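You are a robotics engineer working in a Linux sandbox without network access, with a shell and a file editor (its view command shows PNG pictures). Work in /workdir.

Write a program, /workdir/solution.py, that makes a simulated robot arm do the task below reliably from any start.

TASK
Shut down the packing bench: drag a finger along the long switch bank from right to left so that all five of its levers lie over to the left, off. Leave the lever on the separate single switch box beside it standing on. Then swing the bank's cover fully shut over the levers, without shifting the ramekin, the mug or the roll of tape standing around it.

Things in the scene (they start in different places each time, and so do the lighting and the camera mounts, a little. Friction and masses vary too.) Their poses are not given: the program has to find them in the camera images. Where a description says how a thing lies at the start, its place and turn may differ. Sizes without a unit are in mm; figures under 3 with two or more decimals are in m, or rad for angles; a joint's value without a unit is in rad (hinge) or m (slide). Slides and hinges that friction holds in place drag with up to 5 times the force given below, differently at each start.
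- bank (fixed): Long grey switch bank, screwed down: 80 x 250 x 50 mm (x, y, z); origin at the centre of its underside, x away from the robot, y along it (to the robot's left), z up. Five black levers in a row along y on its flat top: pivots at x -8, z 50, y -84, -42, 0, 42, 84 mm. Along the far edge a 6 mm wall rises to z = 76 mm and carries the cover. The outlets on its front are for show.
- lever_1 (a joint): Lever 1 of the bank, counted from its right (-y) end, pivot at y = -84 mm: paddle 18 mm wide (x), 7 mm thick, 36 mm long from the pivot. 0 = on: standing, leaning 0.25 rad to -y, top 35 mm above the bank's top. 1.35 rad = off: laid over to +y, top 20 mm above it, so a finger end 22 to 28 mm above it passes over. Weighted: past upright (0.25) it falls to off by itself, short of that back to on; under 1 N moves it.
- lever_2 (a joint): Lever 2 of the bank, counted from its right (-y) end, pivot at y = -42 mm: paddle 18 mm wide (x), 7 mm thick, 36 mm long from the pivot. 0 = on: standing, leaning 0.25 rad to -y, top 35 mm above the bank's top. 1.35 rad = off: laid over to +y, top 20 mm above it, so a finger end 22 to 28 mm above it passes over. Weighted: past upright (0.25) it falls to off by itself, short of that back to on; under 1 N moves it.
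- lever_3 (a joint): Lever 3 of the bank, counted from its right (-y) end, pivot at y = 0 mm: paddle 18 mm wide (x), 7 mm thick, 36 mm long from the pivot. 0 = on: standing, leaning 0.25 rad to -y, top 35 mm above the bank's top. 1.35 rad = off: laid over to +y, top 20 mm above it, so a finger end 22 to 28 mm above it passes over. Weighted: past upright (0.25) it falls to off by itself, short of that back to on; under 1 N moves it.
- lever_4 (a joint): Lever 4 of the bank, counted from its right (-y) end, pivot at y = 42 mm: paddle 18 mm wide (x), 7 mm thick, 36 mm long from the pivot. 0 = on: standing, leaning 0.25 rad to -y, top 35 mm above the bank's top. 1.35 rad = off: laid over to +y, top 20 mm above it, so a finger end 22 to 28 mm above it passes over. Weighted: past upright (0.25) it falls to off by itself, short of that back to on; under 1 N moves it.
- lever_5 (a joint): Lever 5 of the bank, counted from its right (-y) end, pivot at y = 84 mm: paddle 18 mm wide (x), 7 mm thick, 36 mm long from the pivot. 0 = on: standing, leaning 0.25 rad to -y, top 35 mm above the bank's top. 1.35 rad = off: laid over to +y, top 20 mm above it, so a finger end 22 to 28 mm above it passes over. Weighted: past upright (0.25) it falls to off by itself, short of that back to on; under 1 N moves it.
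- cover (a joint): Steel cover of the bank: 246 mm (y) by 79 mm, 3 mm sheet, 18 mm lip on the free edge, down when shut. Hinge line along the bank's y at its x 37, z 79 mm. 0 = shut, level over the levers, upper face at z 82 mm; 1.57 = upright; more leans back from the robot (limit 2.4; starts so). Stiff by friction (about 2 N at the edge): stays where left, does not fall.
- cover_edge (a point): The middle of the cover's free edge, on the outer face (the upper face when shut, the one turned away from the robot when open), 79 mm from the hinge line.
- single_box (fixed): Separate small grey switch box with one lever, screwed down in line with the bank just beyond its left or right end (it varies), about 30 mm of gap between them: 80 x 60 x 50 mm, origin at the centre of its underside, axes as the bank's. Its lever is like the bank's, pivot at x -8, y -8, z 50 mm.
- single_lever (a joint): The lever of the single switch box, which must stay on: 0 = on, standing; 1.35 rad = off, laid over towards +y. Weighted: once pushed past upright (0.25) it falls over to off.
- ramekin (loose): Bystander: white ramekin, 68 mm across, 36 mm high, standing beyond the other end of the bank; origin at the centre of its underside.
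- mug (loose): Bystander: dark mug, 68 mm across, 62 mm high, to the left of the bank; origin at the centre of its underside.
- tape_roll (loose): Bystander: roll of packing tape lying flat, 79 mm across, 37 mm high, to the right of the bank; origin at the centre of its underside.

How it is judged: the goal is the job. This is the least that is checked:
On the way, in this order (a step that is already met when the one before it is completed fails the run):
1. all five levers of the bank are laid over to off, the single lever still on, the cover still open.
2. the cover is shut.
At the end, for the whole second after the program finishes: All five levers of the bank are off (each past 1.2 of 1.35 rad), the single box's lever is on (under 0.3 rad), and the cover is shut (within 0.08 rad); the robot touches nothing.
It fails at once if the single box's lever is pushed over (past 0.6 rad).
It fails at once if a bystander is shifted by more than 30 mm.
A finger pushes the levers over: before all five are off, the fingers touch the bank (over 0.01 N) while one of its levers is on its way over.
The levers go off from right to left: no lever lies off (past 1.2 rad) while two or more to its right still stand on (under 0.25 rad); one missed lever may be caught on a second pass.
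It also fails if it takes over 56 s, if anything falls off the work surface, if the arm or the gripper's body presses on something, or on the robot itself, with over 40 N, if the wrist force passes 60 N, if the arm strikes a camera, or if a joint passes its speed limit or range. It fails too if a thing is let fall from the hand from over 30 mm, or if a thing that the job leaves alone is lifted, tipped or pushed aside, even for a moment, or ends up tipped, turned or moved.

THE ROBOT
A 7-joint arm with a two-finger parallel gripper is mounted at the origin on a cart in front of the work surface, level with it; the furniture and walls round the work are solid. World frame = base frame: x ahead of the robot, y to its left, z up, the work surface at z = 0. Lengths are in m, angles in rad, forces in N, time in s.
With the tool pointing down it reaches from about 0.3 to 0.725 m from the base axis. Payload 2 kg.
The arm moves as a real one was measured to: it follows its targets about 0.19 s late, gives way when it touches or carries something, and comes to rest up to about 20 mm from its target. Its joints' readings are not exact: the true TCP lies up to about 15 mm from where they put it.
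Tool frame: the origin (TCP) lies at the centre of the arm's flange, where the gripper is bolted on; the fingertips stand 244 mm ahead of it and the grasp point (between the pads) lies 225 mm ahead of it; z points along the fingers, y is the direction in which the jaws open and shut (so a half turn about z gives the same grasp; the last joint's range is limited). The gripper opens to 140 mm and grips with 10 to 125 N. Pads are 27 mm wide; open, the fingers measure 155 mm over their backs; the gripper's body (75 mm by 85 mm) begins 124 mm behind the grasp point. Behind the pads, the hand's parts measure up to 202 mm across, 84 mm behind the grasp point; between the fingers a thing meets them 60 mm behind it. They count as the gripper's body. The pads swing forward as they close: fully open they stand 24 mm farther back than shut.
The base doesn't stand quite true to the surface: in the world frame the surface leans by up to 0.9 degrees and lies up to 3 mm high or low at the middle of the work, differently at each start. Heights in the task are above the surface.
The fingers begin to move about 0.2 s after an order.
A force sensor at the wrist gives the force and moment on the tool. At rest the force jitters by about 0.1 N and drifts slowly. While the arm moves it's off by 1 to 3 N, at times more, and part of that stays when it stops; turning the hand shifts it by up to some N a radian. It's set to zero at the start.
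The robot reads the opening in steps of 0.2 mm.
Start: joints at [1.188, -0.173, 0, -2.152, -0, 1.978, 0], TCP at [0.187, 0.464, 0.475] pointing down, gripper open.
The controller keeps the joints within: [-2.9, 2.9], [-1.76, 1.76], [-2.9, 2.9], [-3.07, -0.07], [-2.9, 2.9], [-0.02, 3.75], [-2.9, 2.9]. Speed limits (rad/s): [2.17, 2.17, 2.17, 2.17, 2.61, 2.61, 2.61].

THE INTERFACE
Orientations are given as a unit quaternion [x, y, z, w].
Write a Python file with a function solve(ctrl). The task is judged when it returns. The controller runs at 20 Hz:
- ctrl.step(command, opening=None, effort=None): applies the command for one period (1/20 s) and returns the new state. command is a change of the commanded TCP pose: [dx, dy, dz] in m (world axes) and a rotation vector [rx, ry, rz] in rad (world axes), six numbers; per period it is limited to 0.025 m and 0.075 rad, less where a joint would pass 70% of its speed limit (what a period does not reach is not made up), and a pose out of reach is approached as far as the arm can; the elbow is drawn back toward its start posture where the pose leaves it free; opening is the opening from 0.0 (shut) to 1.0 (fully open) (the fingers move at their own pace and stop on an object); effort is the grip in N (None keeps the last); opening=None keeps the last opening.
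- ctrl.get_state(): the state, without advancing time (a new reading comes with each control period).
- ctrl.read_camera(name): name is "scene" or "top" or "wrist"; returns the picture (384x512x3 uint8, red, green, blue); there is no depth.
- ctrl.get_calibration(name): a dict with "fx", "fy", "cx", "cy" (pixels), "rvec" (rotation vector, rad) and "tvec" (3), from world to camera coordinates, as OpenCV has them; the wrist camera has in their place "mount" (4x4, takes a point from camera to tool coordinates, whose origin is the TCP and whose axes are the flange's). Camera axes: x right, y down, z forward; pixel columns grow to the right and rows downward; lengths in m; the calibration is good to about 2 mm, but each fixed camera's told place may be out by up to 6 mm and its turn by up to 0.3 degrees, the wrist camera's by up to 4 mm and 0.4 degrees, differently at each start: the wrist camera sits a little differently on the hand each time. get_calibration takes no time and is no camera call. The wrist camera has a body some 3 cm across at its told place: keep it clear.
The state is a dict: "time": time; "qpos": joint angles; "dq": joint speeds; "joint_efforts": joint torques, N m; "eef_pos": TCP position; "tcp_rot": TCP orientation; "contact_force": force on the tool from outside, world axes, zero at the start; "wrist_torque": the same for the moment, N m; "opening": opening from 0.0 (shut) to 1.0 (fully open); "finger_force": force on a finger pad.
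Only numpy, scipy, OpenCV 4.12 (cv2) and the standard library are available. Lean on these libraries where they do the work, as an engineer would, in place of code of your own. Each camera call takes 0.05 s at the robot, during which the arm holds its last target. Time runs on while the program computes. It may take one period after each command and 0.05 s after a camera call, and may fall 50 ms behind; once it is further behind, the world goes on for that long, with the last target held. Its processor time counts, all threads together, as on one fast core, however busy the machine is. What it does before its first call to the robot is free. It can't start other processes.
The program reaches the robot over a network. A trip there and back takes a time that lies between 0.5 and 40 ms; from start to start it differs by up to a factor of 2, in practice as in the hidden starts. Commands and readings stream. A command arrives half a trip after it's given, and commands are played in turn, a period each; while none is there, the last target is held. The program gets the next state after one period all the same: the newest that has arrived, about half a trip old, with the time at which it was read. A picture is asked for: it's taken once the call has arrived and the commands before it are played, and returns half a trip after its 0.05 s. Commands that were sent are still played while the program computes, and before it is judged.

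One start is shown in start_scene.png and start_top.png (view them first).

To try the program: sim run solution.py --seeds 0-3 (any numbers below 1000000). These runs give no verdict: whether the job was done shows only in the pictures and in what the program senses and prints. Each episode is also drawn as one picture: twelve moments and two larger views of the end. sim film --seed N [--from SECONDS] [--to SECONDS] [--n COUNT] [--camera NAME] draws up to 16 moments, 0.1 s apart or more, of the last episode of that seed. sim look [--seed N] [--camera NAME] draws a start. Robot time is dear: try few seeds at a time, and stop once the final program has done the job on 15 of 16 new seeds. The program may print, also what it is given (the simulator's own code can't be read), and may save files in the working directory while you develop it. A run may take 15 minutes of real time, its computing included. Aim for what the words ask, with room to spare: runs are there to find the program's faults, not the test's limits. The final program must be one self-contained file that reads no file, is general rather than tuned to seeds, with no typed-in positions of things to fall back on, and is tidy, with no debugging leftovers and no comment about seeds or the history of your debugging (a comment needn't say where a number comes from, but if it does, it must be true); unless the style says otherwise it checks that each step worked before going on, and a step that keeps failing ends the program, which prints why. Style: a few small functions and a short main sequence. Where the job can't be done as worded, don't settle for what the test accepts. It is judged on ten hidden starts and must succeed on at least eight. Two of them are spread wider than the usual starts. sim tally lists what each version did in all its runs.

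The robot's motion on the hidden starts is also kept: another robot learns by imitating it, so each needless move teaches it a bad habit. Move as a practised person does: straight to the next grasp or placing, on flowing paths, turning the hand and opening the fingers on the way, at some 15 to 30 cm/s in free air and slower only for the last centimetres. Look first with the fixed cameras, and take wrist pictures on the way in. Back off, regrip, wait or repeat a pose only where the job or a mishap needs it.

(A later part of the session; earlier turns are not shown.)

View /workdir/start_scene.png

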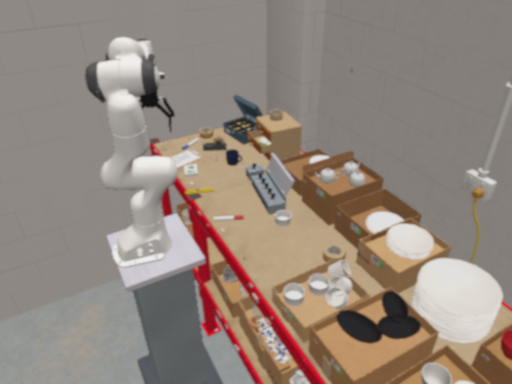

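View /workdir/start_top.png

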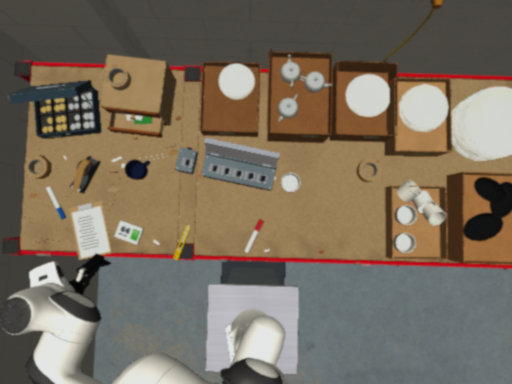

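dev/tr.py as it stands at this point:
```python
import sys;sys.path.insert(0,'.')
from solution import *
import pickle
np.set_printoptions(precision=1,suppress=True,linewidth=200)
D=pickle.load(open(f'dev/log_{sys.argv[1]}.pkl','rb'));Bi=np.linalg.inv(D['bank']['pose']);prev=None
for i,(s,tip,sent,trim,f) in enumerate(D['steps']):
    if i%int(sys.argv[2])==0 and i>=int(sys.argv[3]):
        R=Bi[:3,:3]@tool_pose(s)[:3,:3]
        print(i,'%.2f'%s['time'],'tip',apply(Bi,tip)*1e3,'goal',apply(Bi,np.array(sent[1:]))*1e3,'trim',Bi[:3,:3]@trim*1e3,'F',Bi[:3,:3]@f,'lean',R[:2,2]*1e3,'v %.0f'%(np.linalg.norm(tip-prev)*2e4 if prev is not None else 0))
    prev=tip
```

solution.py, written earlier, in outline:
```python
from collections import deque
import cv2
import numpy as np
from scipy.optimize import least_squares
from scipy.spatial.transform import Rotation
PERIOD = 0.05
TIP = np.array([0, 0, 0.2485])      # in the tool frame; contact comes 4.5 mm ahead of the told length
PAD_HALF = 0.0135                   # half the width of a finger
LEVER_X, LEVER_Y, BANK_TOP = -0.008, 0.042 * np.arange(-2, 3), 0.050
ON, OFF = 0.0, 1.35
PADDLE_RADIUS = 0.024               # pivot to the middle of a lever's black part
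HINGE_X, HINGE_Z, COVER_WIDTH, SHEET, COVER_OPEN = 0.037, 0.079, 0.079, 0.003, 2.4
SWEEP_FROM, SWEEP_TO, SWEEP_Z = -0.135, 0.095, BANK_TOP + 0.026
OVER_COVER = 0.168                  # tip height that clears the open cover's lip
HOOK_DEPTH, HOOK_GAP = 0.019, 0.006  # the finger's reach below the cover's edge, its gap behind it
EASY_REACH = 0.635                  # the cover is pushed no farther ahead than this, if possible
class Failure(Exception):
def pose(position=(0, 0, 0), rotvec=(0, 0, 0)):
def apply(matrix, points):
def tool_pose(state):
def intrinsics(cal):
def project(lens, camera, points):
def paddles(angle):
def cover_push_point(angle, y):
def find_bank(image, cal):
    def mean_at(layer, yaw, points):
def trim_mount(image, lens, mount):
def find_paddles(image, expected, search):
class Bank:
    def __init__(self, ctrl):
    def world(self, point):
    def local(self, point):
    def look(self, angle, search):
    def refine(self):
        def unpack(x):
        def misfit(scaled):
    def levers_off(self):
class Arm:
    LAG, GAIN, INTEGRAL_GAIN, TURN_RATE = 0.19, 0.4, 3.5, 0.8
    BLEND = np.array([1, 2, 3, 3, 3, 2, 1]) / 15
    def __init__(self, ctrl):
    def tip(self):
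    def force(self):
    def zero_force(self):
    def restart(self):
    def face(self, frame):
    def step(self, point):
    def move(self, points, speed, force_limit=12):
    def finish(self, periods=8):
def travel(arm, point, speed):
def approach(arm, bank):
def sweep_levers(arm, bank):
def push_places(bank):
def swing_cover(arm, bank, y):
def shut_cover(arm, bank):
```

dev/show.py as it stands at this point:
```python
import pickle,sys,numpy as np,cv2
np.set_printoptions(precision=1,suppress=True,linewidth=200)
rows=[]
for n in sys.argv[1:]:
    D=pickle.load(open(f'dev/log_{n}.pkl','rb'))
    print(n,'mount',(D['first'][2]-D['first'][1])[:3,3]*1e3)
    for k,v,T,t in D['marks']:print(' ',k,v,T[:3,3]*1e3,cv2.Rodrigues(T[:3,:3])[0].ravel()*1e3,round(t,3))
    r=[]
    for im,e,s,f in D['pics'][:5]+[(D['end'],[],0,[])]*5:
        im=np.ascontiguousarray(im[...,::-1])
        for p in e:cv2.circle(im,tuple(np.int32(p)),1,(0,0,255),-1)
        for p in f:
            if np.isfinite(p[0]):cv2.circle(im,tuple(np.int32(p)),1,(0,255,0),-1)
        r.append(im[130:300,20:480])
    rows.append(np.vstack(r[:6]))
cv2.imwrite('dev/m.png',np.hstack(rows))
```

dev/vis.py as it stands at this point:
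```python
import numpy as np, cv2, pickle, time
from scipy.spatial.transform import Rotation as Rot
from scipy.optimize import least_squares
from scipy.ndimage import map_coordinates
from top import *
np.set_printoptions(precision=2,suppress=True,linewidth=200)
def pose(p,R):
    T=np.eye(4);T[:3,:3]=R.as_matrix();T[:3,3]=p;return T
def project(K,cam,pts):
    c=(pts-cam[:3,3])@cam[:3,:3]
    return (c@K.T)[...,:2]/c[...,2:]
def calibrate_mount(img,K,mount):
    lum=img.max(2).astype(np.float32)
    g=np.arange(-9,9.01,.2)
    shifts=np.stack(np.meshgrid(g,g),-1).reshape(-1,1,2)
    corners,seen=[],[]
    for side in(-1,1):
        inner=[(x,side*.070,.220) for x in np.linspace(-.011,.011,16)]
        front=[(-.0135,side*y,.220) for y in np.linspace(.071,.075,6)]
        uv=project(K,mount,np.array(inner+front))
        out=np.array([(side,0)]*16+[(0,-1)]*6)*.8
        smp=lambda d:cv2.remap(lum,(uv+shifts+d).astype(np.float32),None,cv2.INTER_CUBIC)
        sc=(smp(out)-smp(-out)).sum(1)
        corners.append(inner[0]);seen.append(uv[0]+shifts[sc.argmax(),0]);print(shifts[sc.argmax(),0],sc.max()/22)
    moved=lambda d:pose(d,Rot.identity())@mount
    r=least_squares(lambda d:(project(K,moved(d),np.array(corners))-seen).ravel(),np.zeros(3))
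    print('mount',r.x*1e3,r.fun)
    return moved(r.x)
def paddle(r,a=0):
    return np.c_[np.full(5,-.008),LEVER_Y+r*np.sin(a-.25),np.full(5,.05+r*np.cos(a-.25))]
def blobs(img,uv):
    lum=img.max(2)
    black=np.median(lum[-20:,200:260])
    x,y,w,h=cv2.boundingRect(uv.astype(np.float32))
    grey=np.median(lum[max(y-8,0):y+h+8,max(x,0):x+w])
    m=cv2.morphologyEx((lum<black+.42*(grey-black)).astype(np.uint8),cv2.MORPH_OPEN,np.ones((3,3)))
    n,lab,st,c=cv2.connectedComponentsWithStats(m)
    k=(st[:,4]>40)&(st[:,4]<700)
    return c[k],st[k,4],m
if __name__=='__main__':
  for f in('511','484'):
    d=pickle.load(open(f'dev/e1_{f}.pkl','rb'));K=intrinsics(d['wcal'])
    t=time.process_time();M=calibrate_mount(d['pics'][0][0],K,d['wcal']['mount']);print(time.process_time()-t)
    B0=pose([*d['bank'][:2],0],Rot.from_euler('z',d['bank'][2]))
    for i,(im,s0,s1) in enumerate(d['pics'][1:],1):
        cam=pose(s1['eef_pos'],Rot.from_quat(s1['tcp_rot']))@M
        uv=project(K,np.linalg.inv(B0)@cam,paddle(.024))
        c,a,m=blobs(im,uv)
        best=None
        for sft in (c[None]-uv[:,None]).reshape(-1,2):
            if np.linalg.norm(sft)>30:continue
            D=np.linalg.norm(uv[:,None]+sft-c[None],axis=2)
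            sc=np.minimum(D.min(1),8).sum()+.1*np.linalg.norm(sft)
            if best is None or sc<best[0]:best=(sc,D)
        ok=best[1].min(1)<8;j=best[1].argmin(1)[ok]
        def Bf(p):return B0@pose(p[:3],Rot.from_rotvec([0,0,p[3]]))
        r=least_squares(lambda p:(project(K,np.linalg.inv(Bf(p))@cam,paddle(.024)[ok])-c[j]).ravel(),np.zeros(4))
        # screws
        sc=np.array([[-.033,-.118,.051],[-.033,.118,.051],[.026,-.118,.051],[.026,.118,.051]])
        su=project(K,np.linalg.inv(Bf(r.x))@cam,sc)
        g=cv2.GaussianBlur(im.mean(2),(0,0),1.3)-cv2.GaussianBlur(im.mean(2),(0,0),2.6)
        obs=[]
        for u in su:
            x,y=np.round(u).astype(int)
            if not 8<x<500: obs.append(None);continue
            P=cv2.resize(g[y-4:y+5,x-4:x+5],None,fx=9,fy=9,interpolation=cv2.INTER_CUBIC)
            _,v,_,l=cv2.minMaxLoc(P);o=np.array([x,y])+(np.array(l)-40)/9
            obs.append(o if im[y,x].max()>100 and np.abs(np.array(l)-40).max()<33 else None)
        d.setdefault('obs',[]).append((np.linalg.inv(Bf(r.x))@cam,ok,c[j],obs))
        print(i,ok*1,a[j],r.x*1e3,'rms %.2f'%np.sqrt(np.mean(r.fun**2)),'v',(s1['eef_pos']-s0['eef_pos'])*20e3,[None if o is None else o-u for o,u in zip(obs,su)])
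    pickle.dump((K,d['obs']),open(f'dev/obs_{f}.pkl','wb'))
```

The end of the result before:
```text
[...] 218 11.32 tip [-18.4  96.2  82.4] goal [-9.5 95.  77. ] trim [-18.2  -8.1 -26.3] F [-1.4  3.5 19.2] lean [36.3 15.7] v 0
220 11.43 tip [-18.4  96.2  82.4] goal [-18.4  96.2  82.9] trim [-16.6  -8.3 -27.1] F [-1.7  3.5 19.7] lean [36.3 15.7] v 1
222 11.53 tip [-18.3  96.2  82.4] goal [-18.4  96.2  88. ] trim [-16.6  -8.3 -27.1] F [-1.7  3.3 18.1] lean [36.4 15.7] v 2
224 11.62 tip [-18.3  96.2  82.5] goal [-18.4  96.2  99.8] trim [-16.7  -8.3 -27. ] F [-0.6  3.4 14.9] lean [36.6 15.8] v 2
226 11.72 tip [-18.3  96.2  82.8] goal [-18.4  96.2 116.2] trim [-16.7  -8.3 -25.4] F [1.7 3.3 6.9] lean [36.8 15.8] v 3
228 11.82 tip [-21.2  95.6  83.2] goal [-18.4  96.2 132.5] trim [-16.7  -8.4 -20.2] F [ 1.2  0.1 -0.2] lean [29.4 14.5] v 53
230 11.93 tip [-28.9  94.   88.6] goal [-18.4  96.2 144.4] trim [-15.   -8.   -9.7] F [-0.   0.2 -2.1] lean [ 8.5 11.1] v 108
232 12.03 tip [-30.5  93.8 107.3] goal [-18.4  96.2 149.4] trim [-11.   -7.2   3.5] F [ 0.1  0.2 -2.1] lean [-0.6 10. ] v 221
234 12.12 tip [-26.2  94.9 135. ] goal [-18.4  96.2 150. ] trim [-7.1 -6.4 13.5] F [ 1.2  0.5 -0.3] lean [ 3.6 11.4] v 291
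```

```bash
cd /workdir; sim film --seed 2 --from 7.2 --to 10.2 --n 12 --camera wrist; python dev/tr.py 509_15 2 150 | sed -n 8,22p;  python dev/tr.py 518_-60 2 160 | sed -n 8,24p; cp pics/$(ls -t pics | head -1) dev/f.png
```

View /workdir/dev/f.png

```text
picture: /workdir/pics/part_0_2.png
164 8.62 tip [119.2  93.8 132.9] goal [116.8  95.  120.3] trim [ 1.7 -6.1  1.2] F [ 0.7  0.7 -0.5] lean [-7. 16.] v 51
166 8.72 tip [116.9  93.6 127.6] goal [116.8  95.  115. ] trim [ 1.1 -5.6 -0.3] F [ 0.3  0.7 -0.5] lean [-9.2 15.8] v 61
168 8.82 tip [115.5  93.4 120.8] goal [116.5  95.  112. ] trim [ 1.2 -5.1 -1.9] F [ 0.6  0.5 -0.8] lean [-9.9 15.6] v 72
170 8.92 tip [114.9  93.3 113.7] goal [114.3  95.  111.6] trim [ 1.7 -4.6 -3. ] F [ 0.5  0.4 -0.9] lean [-11.   15.4] v 69
172 9.02 tip [114.5  93.3 108.3] goal [109.7  95.  113.9] trim [ 2.3 -4.  -3. ] F [ 1.1  0.5 -1.5] lean [-12.7  15.2] v 47
174 9.12 tip [113.6  93.2 106.3] goal [103.7  95.  118.2] trim [ 2.5 -3.4 -1.5] F [ 0.8  0.6 -1.3] lean [-14.4  15. ] v 15
176 9.22 tip [113.5  93.3 107.1] goal [ 97.5  95.  123.2] trim [ 1.4 -2.7  1. ] F [ 0.8  0.7 -1.3] lean [-13.5  15.1] v 15
178 9.32 tip [111.9  93.5 111.2] goal [ 90.9  95.  127.6] trim [-1.7 -2.1  4.3] F [ 1.   0.3 -1.5] lean [-9.5 15.3] v 54
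180 9.42 tip [107.4  94.1 118.5] goal [ 83.8  95.  131.3] trim [-6.1 -1.7  7.7] F [ 0.9  0.7 -1. ] lean [-3.6 15.8] v 97
182 9.52 tip [ 99.5  95.  127.6] goal [ 76.5  95.  134.3] trim [-10.9  -1.4   9.9] F [ 1.3  0.3 -0.4] lean [ 2.5 16.3] v 127
184 9.62 tip [ 89.4  95.3 135.5] goal [ 68.8  95.  136.5] trim [-15.1  -1.5  10.2] F [ 5.5  0.1 -4.3] lean [ 6.6 16.4] v 123
186 9.72 tip [ 80.1  95.2 140.2] goal [ 61.  95. 138.] trim [-18.4  -1.6   9.2] F [ 6.5  0.5 -2.7] lean [ 9.9 16.7] v 97
188 9.82 tip [ 72.4  95.1 143.2] goal [ 53.1  95.  138.7] trim [-21.2  -1.6   7.5] F [ 7.5  0.9 -1.1] lean [15.9 17.1] v 80
190 9.92 tip [ 64.6  95.1 145.2] goal [ 45.2  95.  138.4] trim [-24.1  -1.7   5.4] F [7.4 0.9 0.8] lean [21.6 17.4] v 81
192 10.02 tip [ 56.   95.  146.5] goal [ 37.3  95.  137.2] trim [-27.   -1.7   3. ] F [7.5 1.4 2.1] lean [26.2 17.6] v 90
174 9.12 tip [113.9 -41.7 143.7] goal [116.8 -35.  135.6] trim [ 5.9 -3.2  0.2] F [0.8 0.4 0.8] lean [-4.4  1.7] v 72
176 9.22 tip [114.  -40.7 137.5] goal [116.8 -35.  129.5] trim [ 6.9 -1.   0.4] F [1.3 0.7 0.7] lean [-9.3  1.5] v 60
178 9.32 tip [115.1 -38.5 132.3] goal [116.8 -35.  123.4] trim [7.8 0.9 0.5] F [0.6 0.9 0.8] lean [-10.5   1.9] v 58
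180 9.43 tip [116.5 -36.2 127.2] goal [116.8 -35.  117.5] trim [8.3 1.9 0.3] F [0.5 1.6 0.7] lean [-10.4   2.5] v 57
182 9.53 tip [118.1 -34.8 121.9] goal [116.8 -35.  113.2] trim [ 8.3  2.2 -0.3] F [1.  1.1 0.7] lean [-10.1   2.6] v 58
184 9.62 tip [119.5 -34.5 116.4] goal [115.8 -35.  111.4] trim [ 7.7  2.  -1.1] F [1.1 1.  0.6] lean [-10.2   2.1] v 56
186 9.72 tip [120.3 -34.6 111.6] goal [112.3 -35.  112.5] trim [ 6.6  1.9 -1.5] F [ 0.9  1.2 -0. ] lean [-10.8   1.6] v 45
188 9.82 tip [119.6 -34.6 108.5] goal [106.8 -35.  115.9] trim [ 5.1  1.7 -1.2] F [1.  0.7 0.3] lean [-11.9   1.4] v 30
190 9.93 tip [117.9 -34.7 106.9] goal [100.6 -35.  120.7] trim [2.9 1.6 0.3] F [1.3 1.2 0.1] lean [-13.8   1.5] v 23
192 10.03 tip [114.  -34.7 108.5] goal [ 94.2 -35.  125.4] trim [-0.4  1.5  3.2] F [ 0.8  0.8 -0.5] lean [-15.3   2.2] v 50
194 10.12 tip [108.5 -34.6 114.5] goal [ 87.4 -35.  129.5] trim [-4.3  1.3  6.8] F [ 1.   1.1 -0.2] lean [-12.5   3.8] v 93
196 10.22 tip [101.4 -34.2 124. ] goal [ 80.2 -35.  132.9] trim [-8.4  1.2  9.6] F [1.3 1.8 0.3] lean [-6.3  6.1] v 126
198 10.32 tip [ 92.1 -33.7 133.8] goal [ 72.7 -35.  135.5] trim [-12.2   0.9  10.4] F [0.9 1.  0.1] lean [-0.8  8.8] v 137
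200 10.43 tip [ 82.6 -33.3 140.4] goal [ 65.  -35.  137.4] trim [-15.    0.3   9.3] F [ 5.5  0.8 -4. ] lean [ 5.  11.2] v 94
202 10.53 tip [ 77.4 -33.4 142.5] goal [ 57.1 -35.  138.5] trim [-17.5  -0.2   7.2] F [ 7.3  1.2 -0.9] lean [16.2 12.8] v 46
204 10.62 tip [ 73.2 -33.4 144. ] goal [ 49.1 -35.  138.7] trim [-21.1  -0.8   5.2] F [8.6 1.  1.3] lean [27.3 14.1] v 47
206 10.72 tip [ 66.9 -33.4 145.7] goal [ 41.2 -35.  137.9] trim [-25.9  -1.4   3. ] F [8.6 0.9 2.8] lean [35.3 15.6] v 73
```

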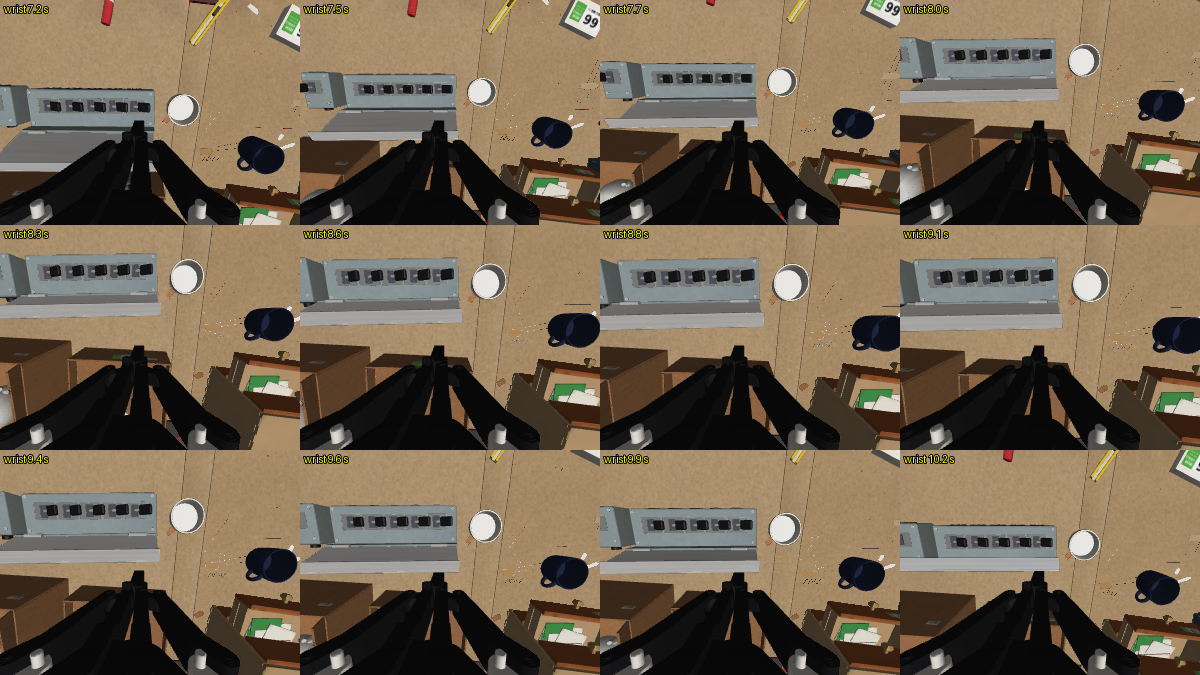

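```bash
cd /workdir; cat > dev/cov.py <<'E'
import sys;sys.path.insert(0,'.')
from solution import *
import pickle
np.set_printoptions(precision=2,suppress=True,linewidth=200)
def edge(a,y):return (HINGE_X-COVER_WIDTH*np.cos(a)+SHEET*np.sin(a),y,HINGE_Z+COVER_WIDTH*np.sin(a)+SHEET*np.cos(a))
for n in sys.argv[1:]:
    D=pickle.load(open(f'dev/log_{n}.pkl','rb'));b=D['bank'];K=b['lens']
    T=np.array([s[0]['time'] for s in D['steps']]);idx=np.where(np.diff(T)>.08)[0]
    for k,(i,(im,e,s,f)) in enumerate(zip(idx,D['pics'])):
        cam=np.linalg.inv(b['pose'])@tool_pose(D['steps'][i][0])@b['mount']
        sh=np.nanmean(f-project(K,cam,paddles(OFF if k==4 else ON)),0)
        if np.isnan(sh[0]):continue
        im=im.astype(np.float32);br=(im[...,0]-im[...,2])/(im[...,0]+im[...,2]+20)
        A=np.arange(1.6,2.45,.01)
        px=np.array([project(K,cam,[edge(a,y) for y in np.linspace(-.115,.115,47)]) for a in A])+sh
        o,ii=(cv2.remap(br,np.float32(px+(0,d)),None,cv2.INTER_LINEAR) for d in(1.5,-1.5))
        sc=(o-ii).mean(1);print(n,k,sh,'angle %.2f score %.3f'%(A[sc.argmax()],sc.max()), f-project(K,cam,paddles(OFF))-sh if 0 else '')
E
python dev/cov.py 527_41 509_15 518_-60
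cat > dev/fric.py <<'E'
import sys;sys.path.insert(0,'.')
from solution import *
import pickle
np.set_printoptions(precision=2,suppress=True,linewidth=200)
DH=[(0,.333,0),(0,0,-1),(0,.316,1),(.0825,0,1),(-.0825,.384,-1),(0,0,1),(.088,.107,1)]
def jac(q):
    T=np.eye(4);F=[]
    for (a,d,al),x in zip(DH,q):
        T=T@pose((a,0,0),(al*np.pi/2,0,0))@pose((0,0,d),(0,0,x));F.append(T)
    p=apply(T,TIP)
    return np.array([np.r_[np.cross(f[:3,2],p-f[:3,3]),f[:3,2]] for f in F]).T,T
if __name__=='__main__':
 for f in('511','484'):
    d=pickle.load(open(f'dev/e1_{f}.pkl','rb'));L=d['log'][70:]
    Rg=Rotation.from_quat(d['Rg']);print(jac(L[0][1]['qpos'])[1][:3,3],L[0][1]['eef_pos'])
    t=np.array([s['time'] for c,s in L]);C=np.array([c+Rg.apply(TIP) for c,s in L])
    P=np.array([apply(tool_pose(s),TIP) for c,s in L]);E=np.array([(Rg*Rotation.from_quat(s['tcp_rot']).inv()).as_rotvec() for c,s in L])
    Js=[jac(s['qpos'])[0] for c,s in L];q=np.array([s['qpos'] for c,s in L])
    for lag in(.05,.1,.125,.15,.175,.2):
      for w in(.001,.003,.008):
        Cd=np.array([np.interp(t-lag,t,a) for a in C.T]).T
        # play operator on the commanded joints
        qc=q+np.array([np.linalg.pinv(J)@np.r_[e,r] for J,e,r in zip(Js,Cd-P,E)])
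        z=np.zeros(7);Z=[]
        for dq in np.diff(qc,axis=0,prepend=qc[:1]):z=np.clip(z+dq/w/3,-1,1);Z.append(z)
        A=np.vstack([np.c_[(J*z)[:3],np.eye(3)] for J,z in zip(Js,Z)][10:]);y=(Cd-P)[10:].ravel()
        x=np.linalg.lstsq(A,y,rcond=None)[0];print(f,lag,w,x*1e3,'rms',(A@x-y).reshape(-1,3).std(0)*1e3,y.reshape(-1,3).std(0)*1e3)
E
python dev/fric.py
```

```text
527_41 0 [ 0.86 -0.15] angle 2.00 score 0.152 
527_41 1 [ 0.63 -0.05] angle 1.99 score 0.064 
527_41 2 [0.98 0.26] angle 2.00 score 0.126 
527_41 3 [-0.26  0.02] angle 2.02 score 0.182 
527_41 4 [-0.55  0.04] angle 2.00 score 0.166 
509_15 0 [ 1.96 -0.38] angle 2.18 score 0.098 
509_15 1 [ 1.41 -0.06] angle 2.23 score 0.038 
509_15 2 [0.39 0.05] angle 2.22 score 0.105 
509_15 3 [0.1  0.16] angle 2.28 score 0.174 
509_15 4 [ 0.24 -0.18] angle 2.19 score 0.153 
518_-60 0 [ 1.09 -0.35] angle 2.04 score 0.051 
518_-60 1 [ 0.88 -0.05] angle 2.05 score 0.050 
518_-60 2 [1.58 0.25] angle 2.08 score 0.156 
518_-60 3 [-0.25 -0.06] angle 2.07 score 0.217 
518_-60 4 [-0.29 -0.2 ] angle 2.03 score 0.093 
[0.5  0.04 0.44] [0.5  0.04 0.44]
511 0.05 0.001 [17.71  5.87 16.17 10.   -3.09  6.92 -0.    2.55  1.08  3.71] rms [8.67 3.24 5.97] [9.14 9.03 7.4 ]
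511 0.05 0.003 [ 13.3    5.6   15.65   9.54 -11.11   5.97  -0.     2.77   1.29   3.78] rms [8.62 3.82 6.12] [9.14 9.03 7.4 ]
511 0.05 0.008 [ 10.41   5.62  20.06   8.95 -34.8    5.61  -0.     2.67   3.9    3.85] rms [8.5  4.93 6.46] [9.14 9.03 7.4 ]
511 0.1 0.001 [11.85  4.58 10.77  8.45 -1.8   8.53 -0.    1.72  1.26  3.52] rms [6.86 2.31 4.7 ] [7.45 6.21 5.69]
511 0.1 0.003 [ 9.06  4.53 10.32  8.2  -6.9   7.92  0.    1.86  1.46  3.59] rms [6.81 2.99 4.8 ] [7.45 6.21 5.69]
511 0.1 0.008 [  8.21   4.66  14.13   7.65 -18.17   7.03  -0.     1.94   2.04   3.68] rms [6.68 3.77 5.06] [7.45 6.21 5.69]
511 0.125 0.001 [ 8.92  4.01  7.94  7.74 -0.73  9.45 -0.    1.27  1.39  3.44] rms [5.95 1.86 4.04] [6.65 4.76 4.82]
511 0.125 0.003 [ 7.16  4.02  7.57  7.57 -3.97  9.01 -0.    1.38  1.55  3.51] rms [5.91 2.53 4.12] [6.65 4.76 4.82]
511 0.125 0.008 [ 7.05  4.18 10.91  7.03 -8.65  7.79  0.    1.55  1.06  3.61] rms [5.76 3.12 4.34] [6.65 4.76 4.82]
511 0.15 0.001 [ 6.38  3.49  5.36  7.06  0.56 10.38 -0.    0.81  1.45  3.36] rms [5.1  1.51 3.4 ] [5.96 3.36 3.98]
511 0.15 0.003 [ 5.66  3.53  5.08  6.97 -0.24 10.07  0.    0.89  1.55  3.42] rms [5.05 1.99 3.47] [5.96 3.36 3.98]
511 0.15 0.008 [5.99 3.7  7.68 6.46 1.65 8.59 0.   1.16 0.02 3.53] rms [4.88 2.44 3.65] [5.96 3.36 3.98]
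511 0.175 0.001 [ 3.81  2.97  2.7   6.4   2.22 11.38 -0.    0.33  1.55  3.29] rms [4.27 1.21 2.8 ] [5.36 2.01 3.16]
511 0.175 0.003 [ 4.31  3.03  2.64  6.38  3.96 11.2   0.    0.36  1.53  3.35] rms [4.21 1.44 2.85] [5.36 2.01 3.16]
511 0.175 0.008 [ 4.87  3.22  4.36  5.89 12.67  9.4   0.    0.75 -1.05  3.47] rms [4.02 1.78 2.97] [5.36 2.01 3.16]
511 0.2 0.001 [ 1.49  2.47  0.29  5.78  4.39 12.44 -0.   -0.18  1.56  3.21] rms [3.54 1.1  2.29] [4.94 1.21 2.43]
511 0.2 0.003 [ 3.43  2.54  0.6   5.8   8.95 12.28  0.   -0.15  1.37  3.27] rms [3.47 1.12 2.32] [4.94 1.21 2.43]
511 0.2 0.008 [ 3.85  2.72  1.22  5.36 24.07 10.25 -0.    0.34 -2.18  3.4 ] rms [3.24 1.41 2.38] [4.94 1.21 2.43]
[0.47 0.   0.44] [0.47 0.   0.44]
484 0.05 0.001 [20.43  4.94 18.98  8.48  2.93  4.84  0.    2.67  0.33  3.16] rms [8.44 3.02 5.9 ] [8.24 9.63 7.43]
484 0.05 0.003 [18.32  5.48 19.12  9.37  1.85  5.96 -0.    3.02  0.34  3.37] rms [8.14 4.11 5.91] [8.24 9.63 7.43]
484 0.05 0.008 [14.1   6.08 17.76  8.76  6.3   4.48 -0.    3.42 -0.64  3.63] rms [7.83 6.17 6.11] [8.24 9.63 7.43]
484 0.1 0.001 [14.04  3.87 12.71  7.52  3.62  7.27  0.    1.88  0.47  3.04] rms [6.58 2.29 4.6 ] [6.65 6.78 5.73]
484 0.1 0.003 [12.58  4.49 12.27  8.11  4.74  7.9  -0.    2.14  0.33  3.24] rms [6.34 3.27 4.59] [6.65 6.78 5.73]
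484 0.1 0.008 [10.15  5.05 11.02  7.48 15.65  6.   -0.    2.51 -2.04  3.47] rms [6.09 4.57 4.75] [6.65 6.78 5.73]
484 0.125 0.001 [10.9   3.42  9.27  7.03  4.73  8.45 -0.    1.46  0.51  2.99] rms [5.66 1.95 3.92] [5.93 5.33 4.87]
484 0.125 0.003 [ 9.77  4.01  8.77  7.51  6.45  8.94 -0.    1.66  0.29  3.17] rms [5.45 2.75 3.91] [5.93 5.33 4.87]
484 0.125 0.008 [ 8.32  4.54  8.07  6.88 19.07  6.91  0.    2.01 -2.59  3.38] rms [5.22 3.66 4.05] [5.93 5.33 4.87]
484 0.15 0.001 [8.02 2.98 5.96 6.47 6.01 9.55 0.   1.   0.52 2.94] rms [4.82 1.63 3.28] [5.32 3.92 4.04]
484 0.15 0.003 [ 7.22  3.52  5.49  6.92  8.12  9.94 -0.    1.17  0.19  3.1 ] rms [4.61 2.13 3.27] [5.32 3.92 4.04]
484 0.15 0.008 [ 6.53  4.01  5.15  6.33 22.73  7.87 -0.    1.49 -3.14  3.3 ] rms [4.4  2.71 3.38] [5.32 3.92 4.04]
484 0.175 0.001 [ 5.17  2.53  2.62  5.95  7.47 10.68  0.    0.53  0.51  2.89] rms [4.01 1.3  2.66] [4.82 2.58 3.22]
484 0.175 0.003 [ 4.77  3.02  2.34  6.34  9.74 11.02  0.    0.63  0.09  3.03] rms [3.81 1.47 2.65] [4.82 2.58 3.22]
484 0.175 0.008 [ 4.65  3.46  2.18  5.79 26.76  8.88 -0.    0.95 -3.7   3.22] rms [3.61 1.8  2.73] [4.82 2.58 3.22]
484 0.2 0.001 [ 2.61  2.06 -0.49  5.38  8.99 11.83  0.    0.    0.45  2.83] rms [3.34 1.11 2.15] [4.52 1.63 2.5 ]
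484 0.2 0.003 [ 2.61  2.51 -0.43  5.77 11.17 12.08  0.    0.1  -0.05  2.96] rms [3.14 1.05 2.14] [4.52 1.63 2.5 ]
484 0.2 0.008 [ 2.87  2.91 -0.54  5.32 30.44  9.97  0.    0.4  -4.19  3.14] rms [2.92 1.26 2.18] [4.52 1.63 2.5 ]
```

```bash
cd /workdir; cat > dev/ident.py <<'E'
from fric import *
data=[]
for f in('511','484'):
    d=pickle.load(open(f'dev/e1_{f}.pkl','rb'));L=d['log'][62:]
    Rg=Rotation.from_quat(d['Rg'])
    t=np.array([s['time'] for c,s in L]);q=np.array([s['qpos'] for c,s in L]);QC=[]
    for (c,s) in L:
        x=s['qpos'].copy()
        for _ in range(3):
            J,T=jac(x);x+=np.linalg.pinv(J)@np.r_[c+Rg.apply(TIP)-apply(T,TIP),(Rg*Rotation.from_matrix(T[:3,:3]).inv()).as_rotvec()]
        QC.append(x)
    data.append((t,q,np.array(QC)))
def sim(p,t,q,qc):
    w,tau,f,b=p;h=.005;tt=np.arange(t[0],t[-1],h);u=qc[np.clip(np.searchsorted(t,tt-w),0,len(t)-1)]
    x=q[0];out=[];v=0
    for c in u:
        e=c-x+b;v+=(np.sign(e)*max(abs(e)-f,0)/tau-v)*h/.03;x+=v*h;out.append(x)
    return np.interp(t,tt,out)
for j in range(7):
  for t,q,qc in data:
    best=min((least_squares(lambda p:sim([w,*p],t,q[:,j],qc[:,j])-q[:,j],[.12,.005,0],x_scale=[.1,.005,.005]) for w in[0.02]),key=lambda r:r.cost)
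    res=[(least_squares(lambda p:sim([w,*p],t,q[:,j],qc[:,j])-q[:,j],best.x,x_scale=[.1,.005,.005]),w) for w in(0,.03,.06,.1)]
    r,w=min(res,key=lambda a:a[0].cost);print(j+1,w,r.x*1e3,'rms',r.fun.std()*1e3)
E
python dev/ident.py
```

```text
1 0.06 [94.23 -1.39 -5.36] rms 5.378342310751409
1 0 [144.31  -2.3   -6.18] rms 5.769070984264764
2 0.1 [214.72  10.82   7.51] rms 10.233145634346943
2 0.1 [209.46  11.06   7.29] rms 9.871819475335421
3 0 [389.07 -21.83   3.85] rms 10.11416348182456
3 0 [506.31 -36.98   4.46] rms 11.261076249762228
4 0.1 [198.83  18.5   -1.8 ] rms 7.667403657468232
4 0.1 [197.12  17.7   -1.96] rms 7.579119071551994
5 0 [186.23  32.97  15.17] rms 1.6465824259962425
5 0 [213.9   11.88   0.7 ] rms 2.6850729031208496
6 0.1 [116.86  25.64  13.6 ] rms 6.192884220516861
6 0.1 [111.59  25.87  13.48] rms 5.602159474971105
7 0.1 [118.75  25.92   1.56] rms 2.420078766813326
7 0.1 [118.87  24.07   0.59] rms 2.386190229245421
```

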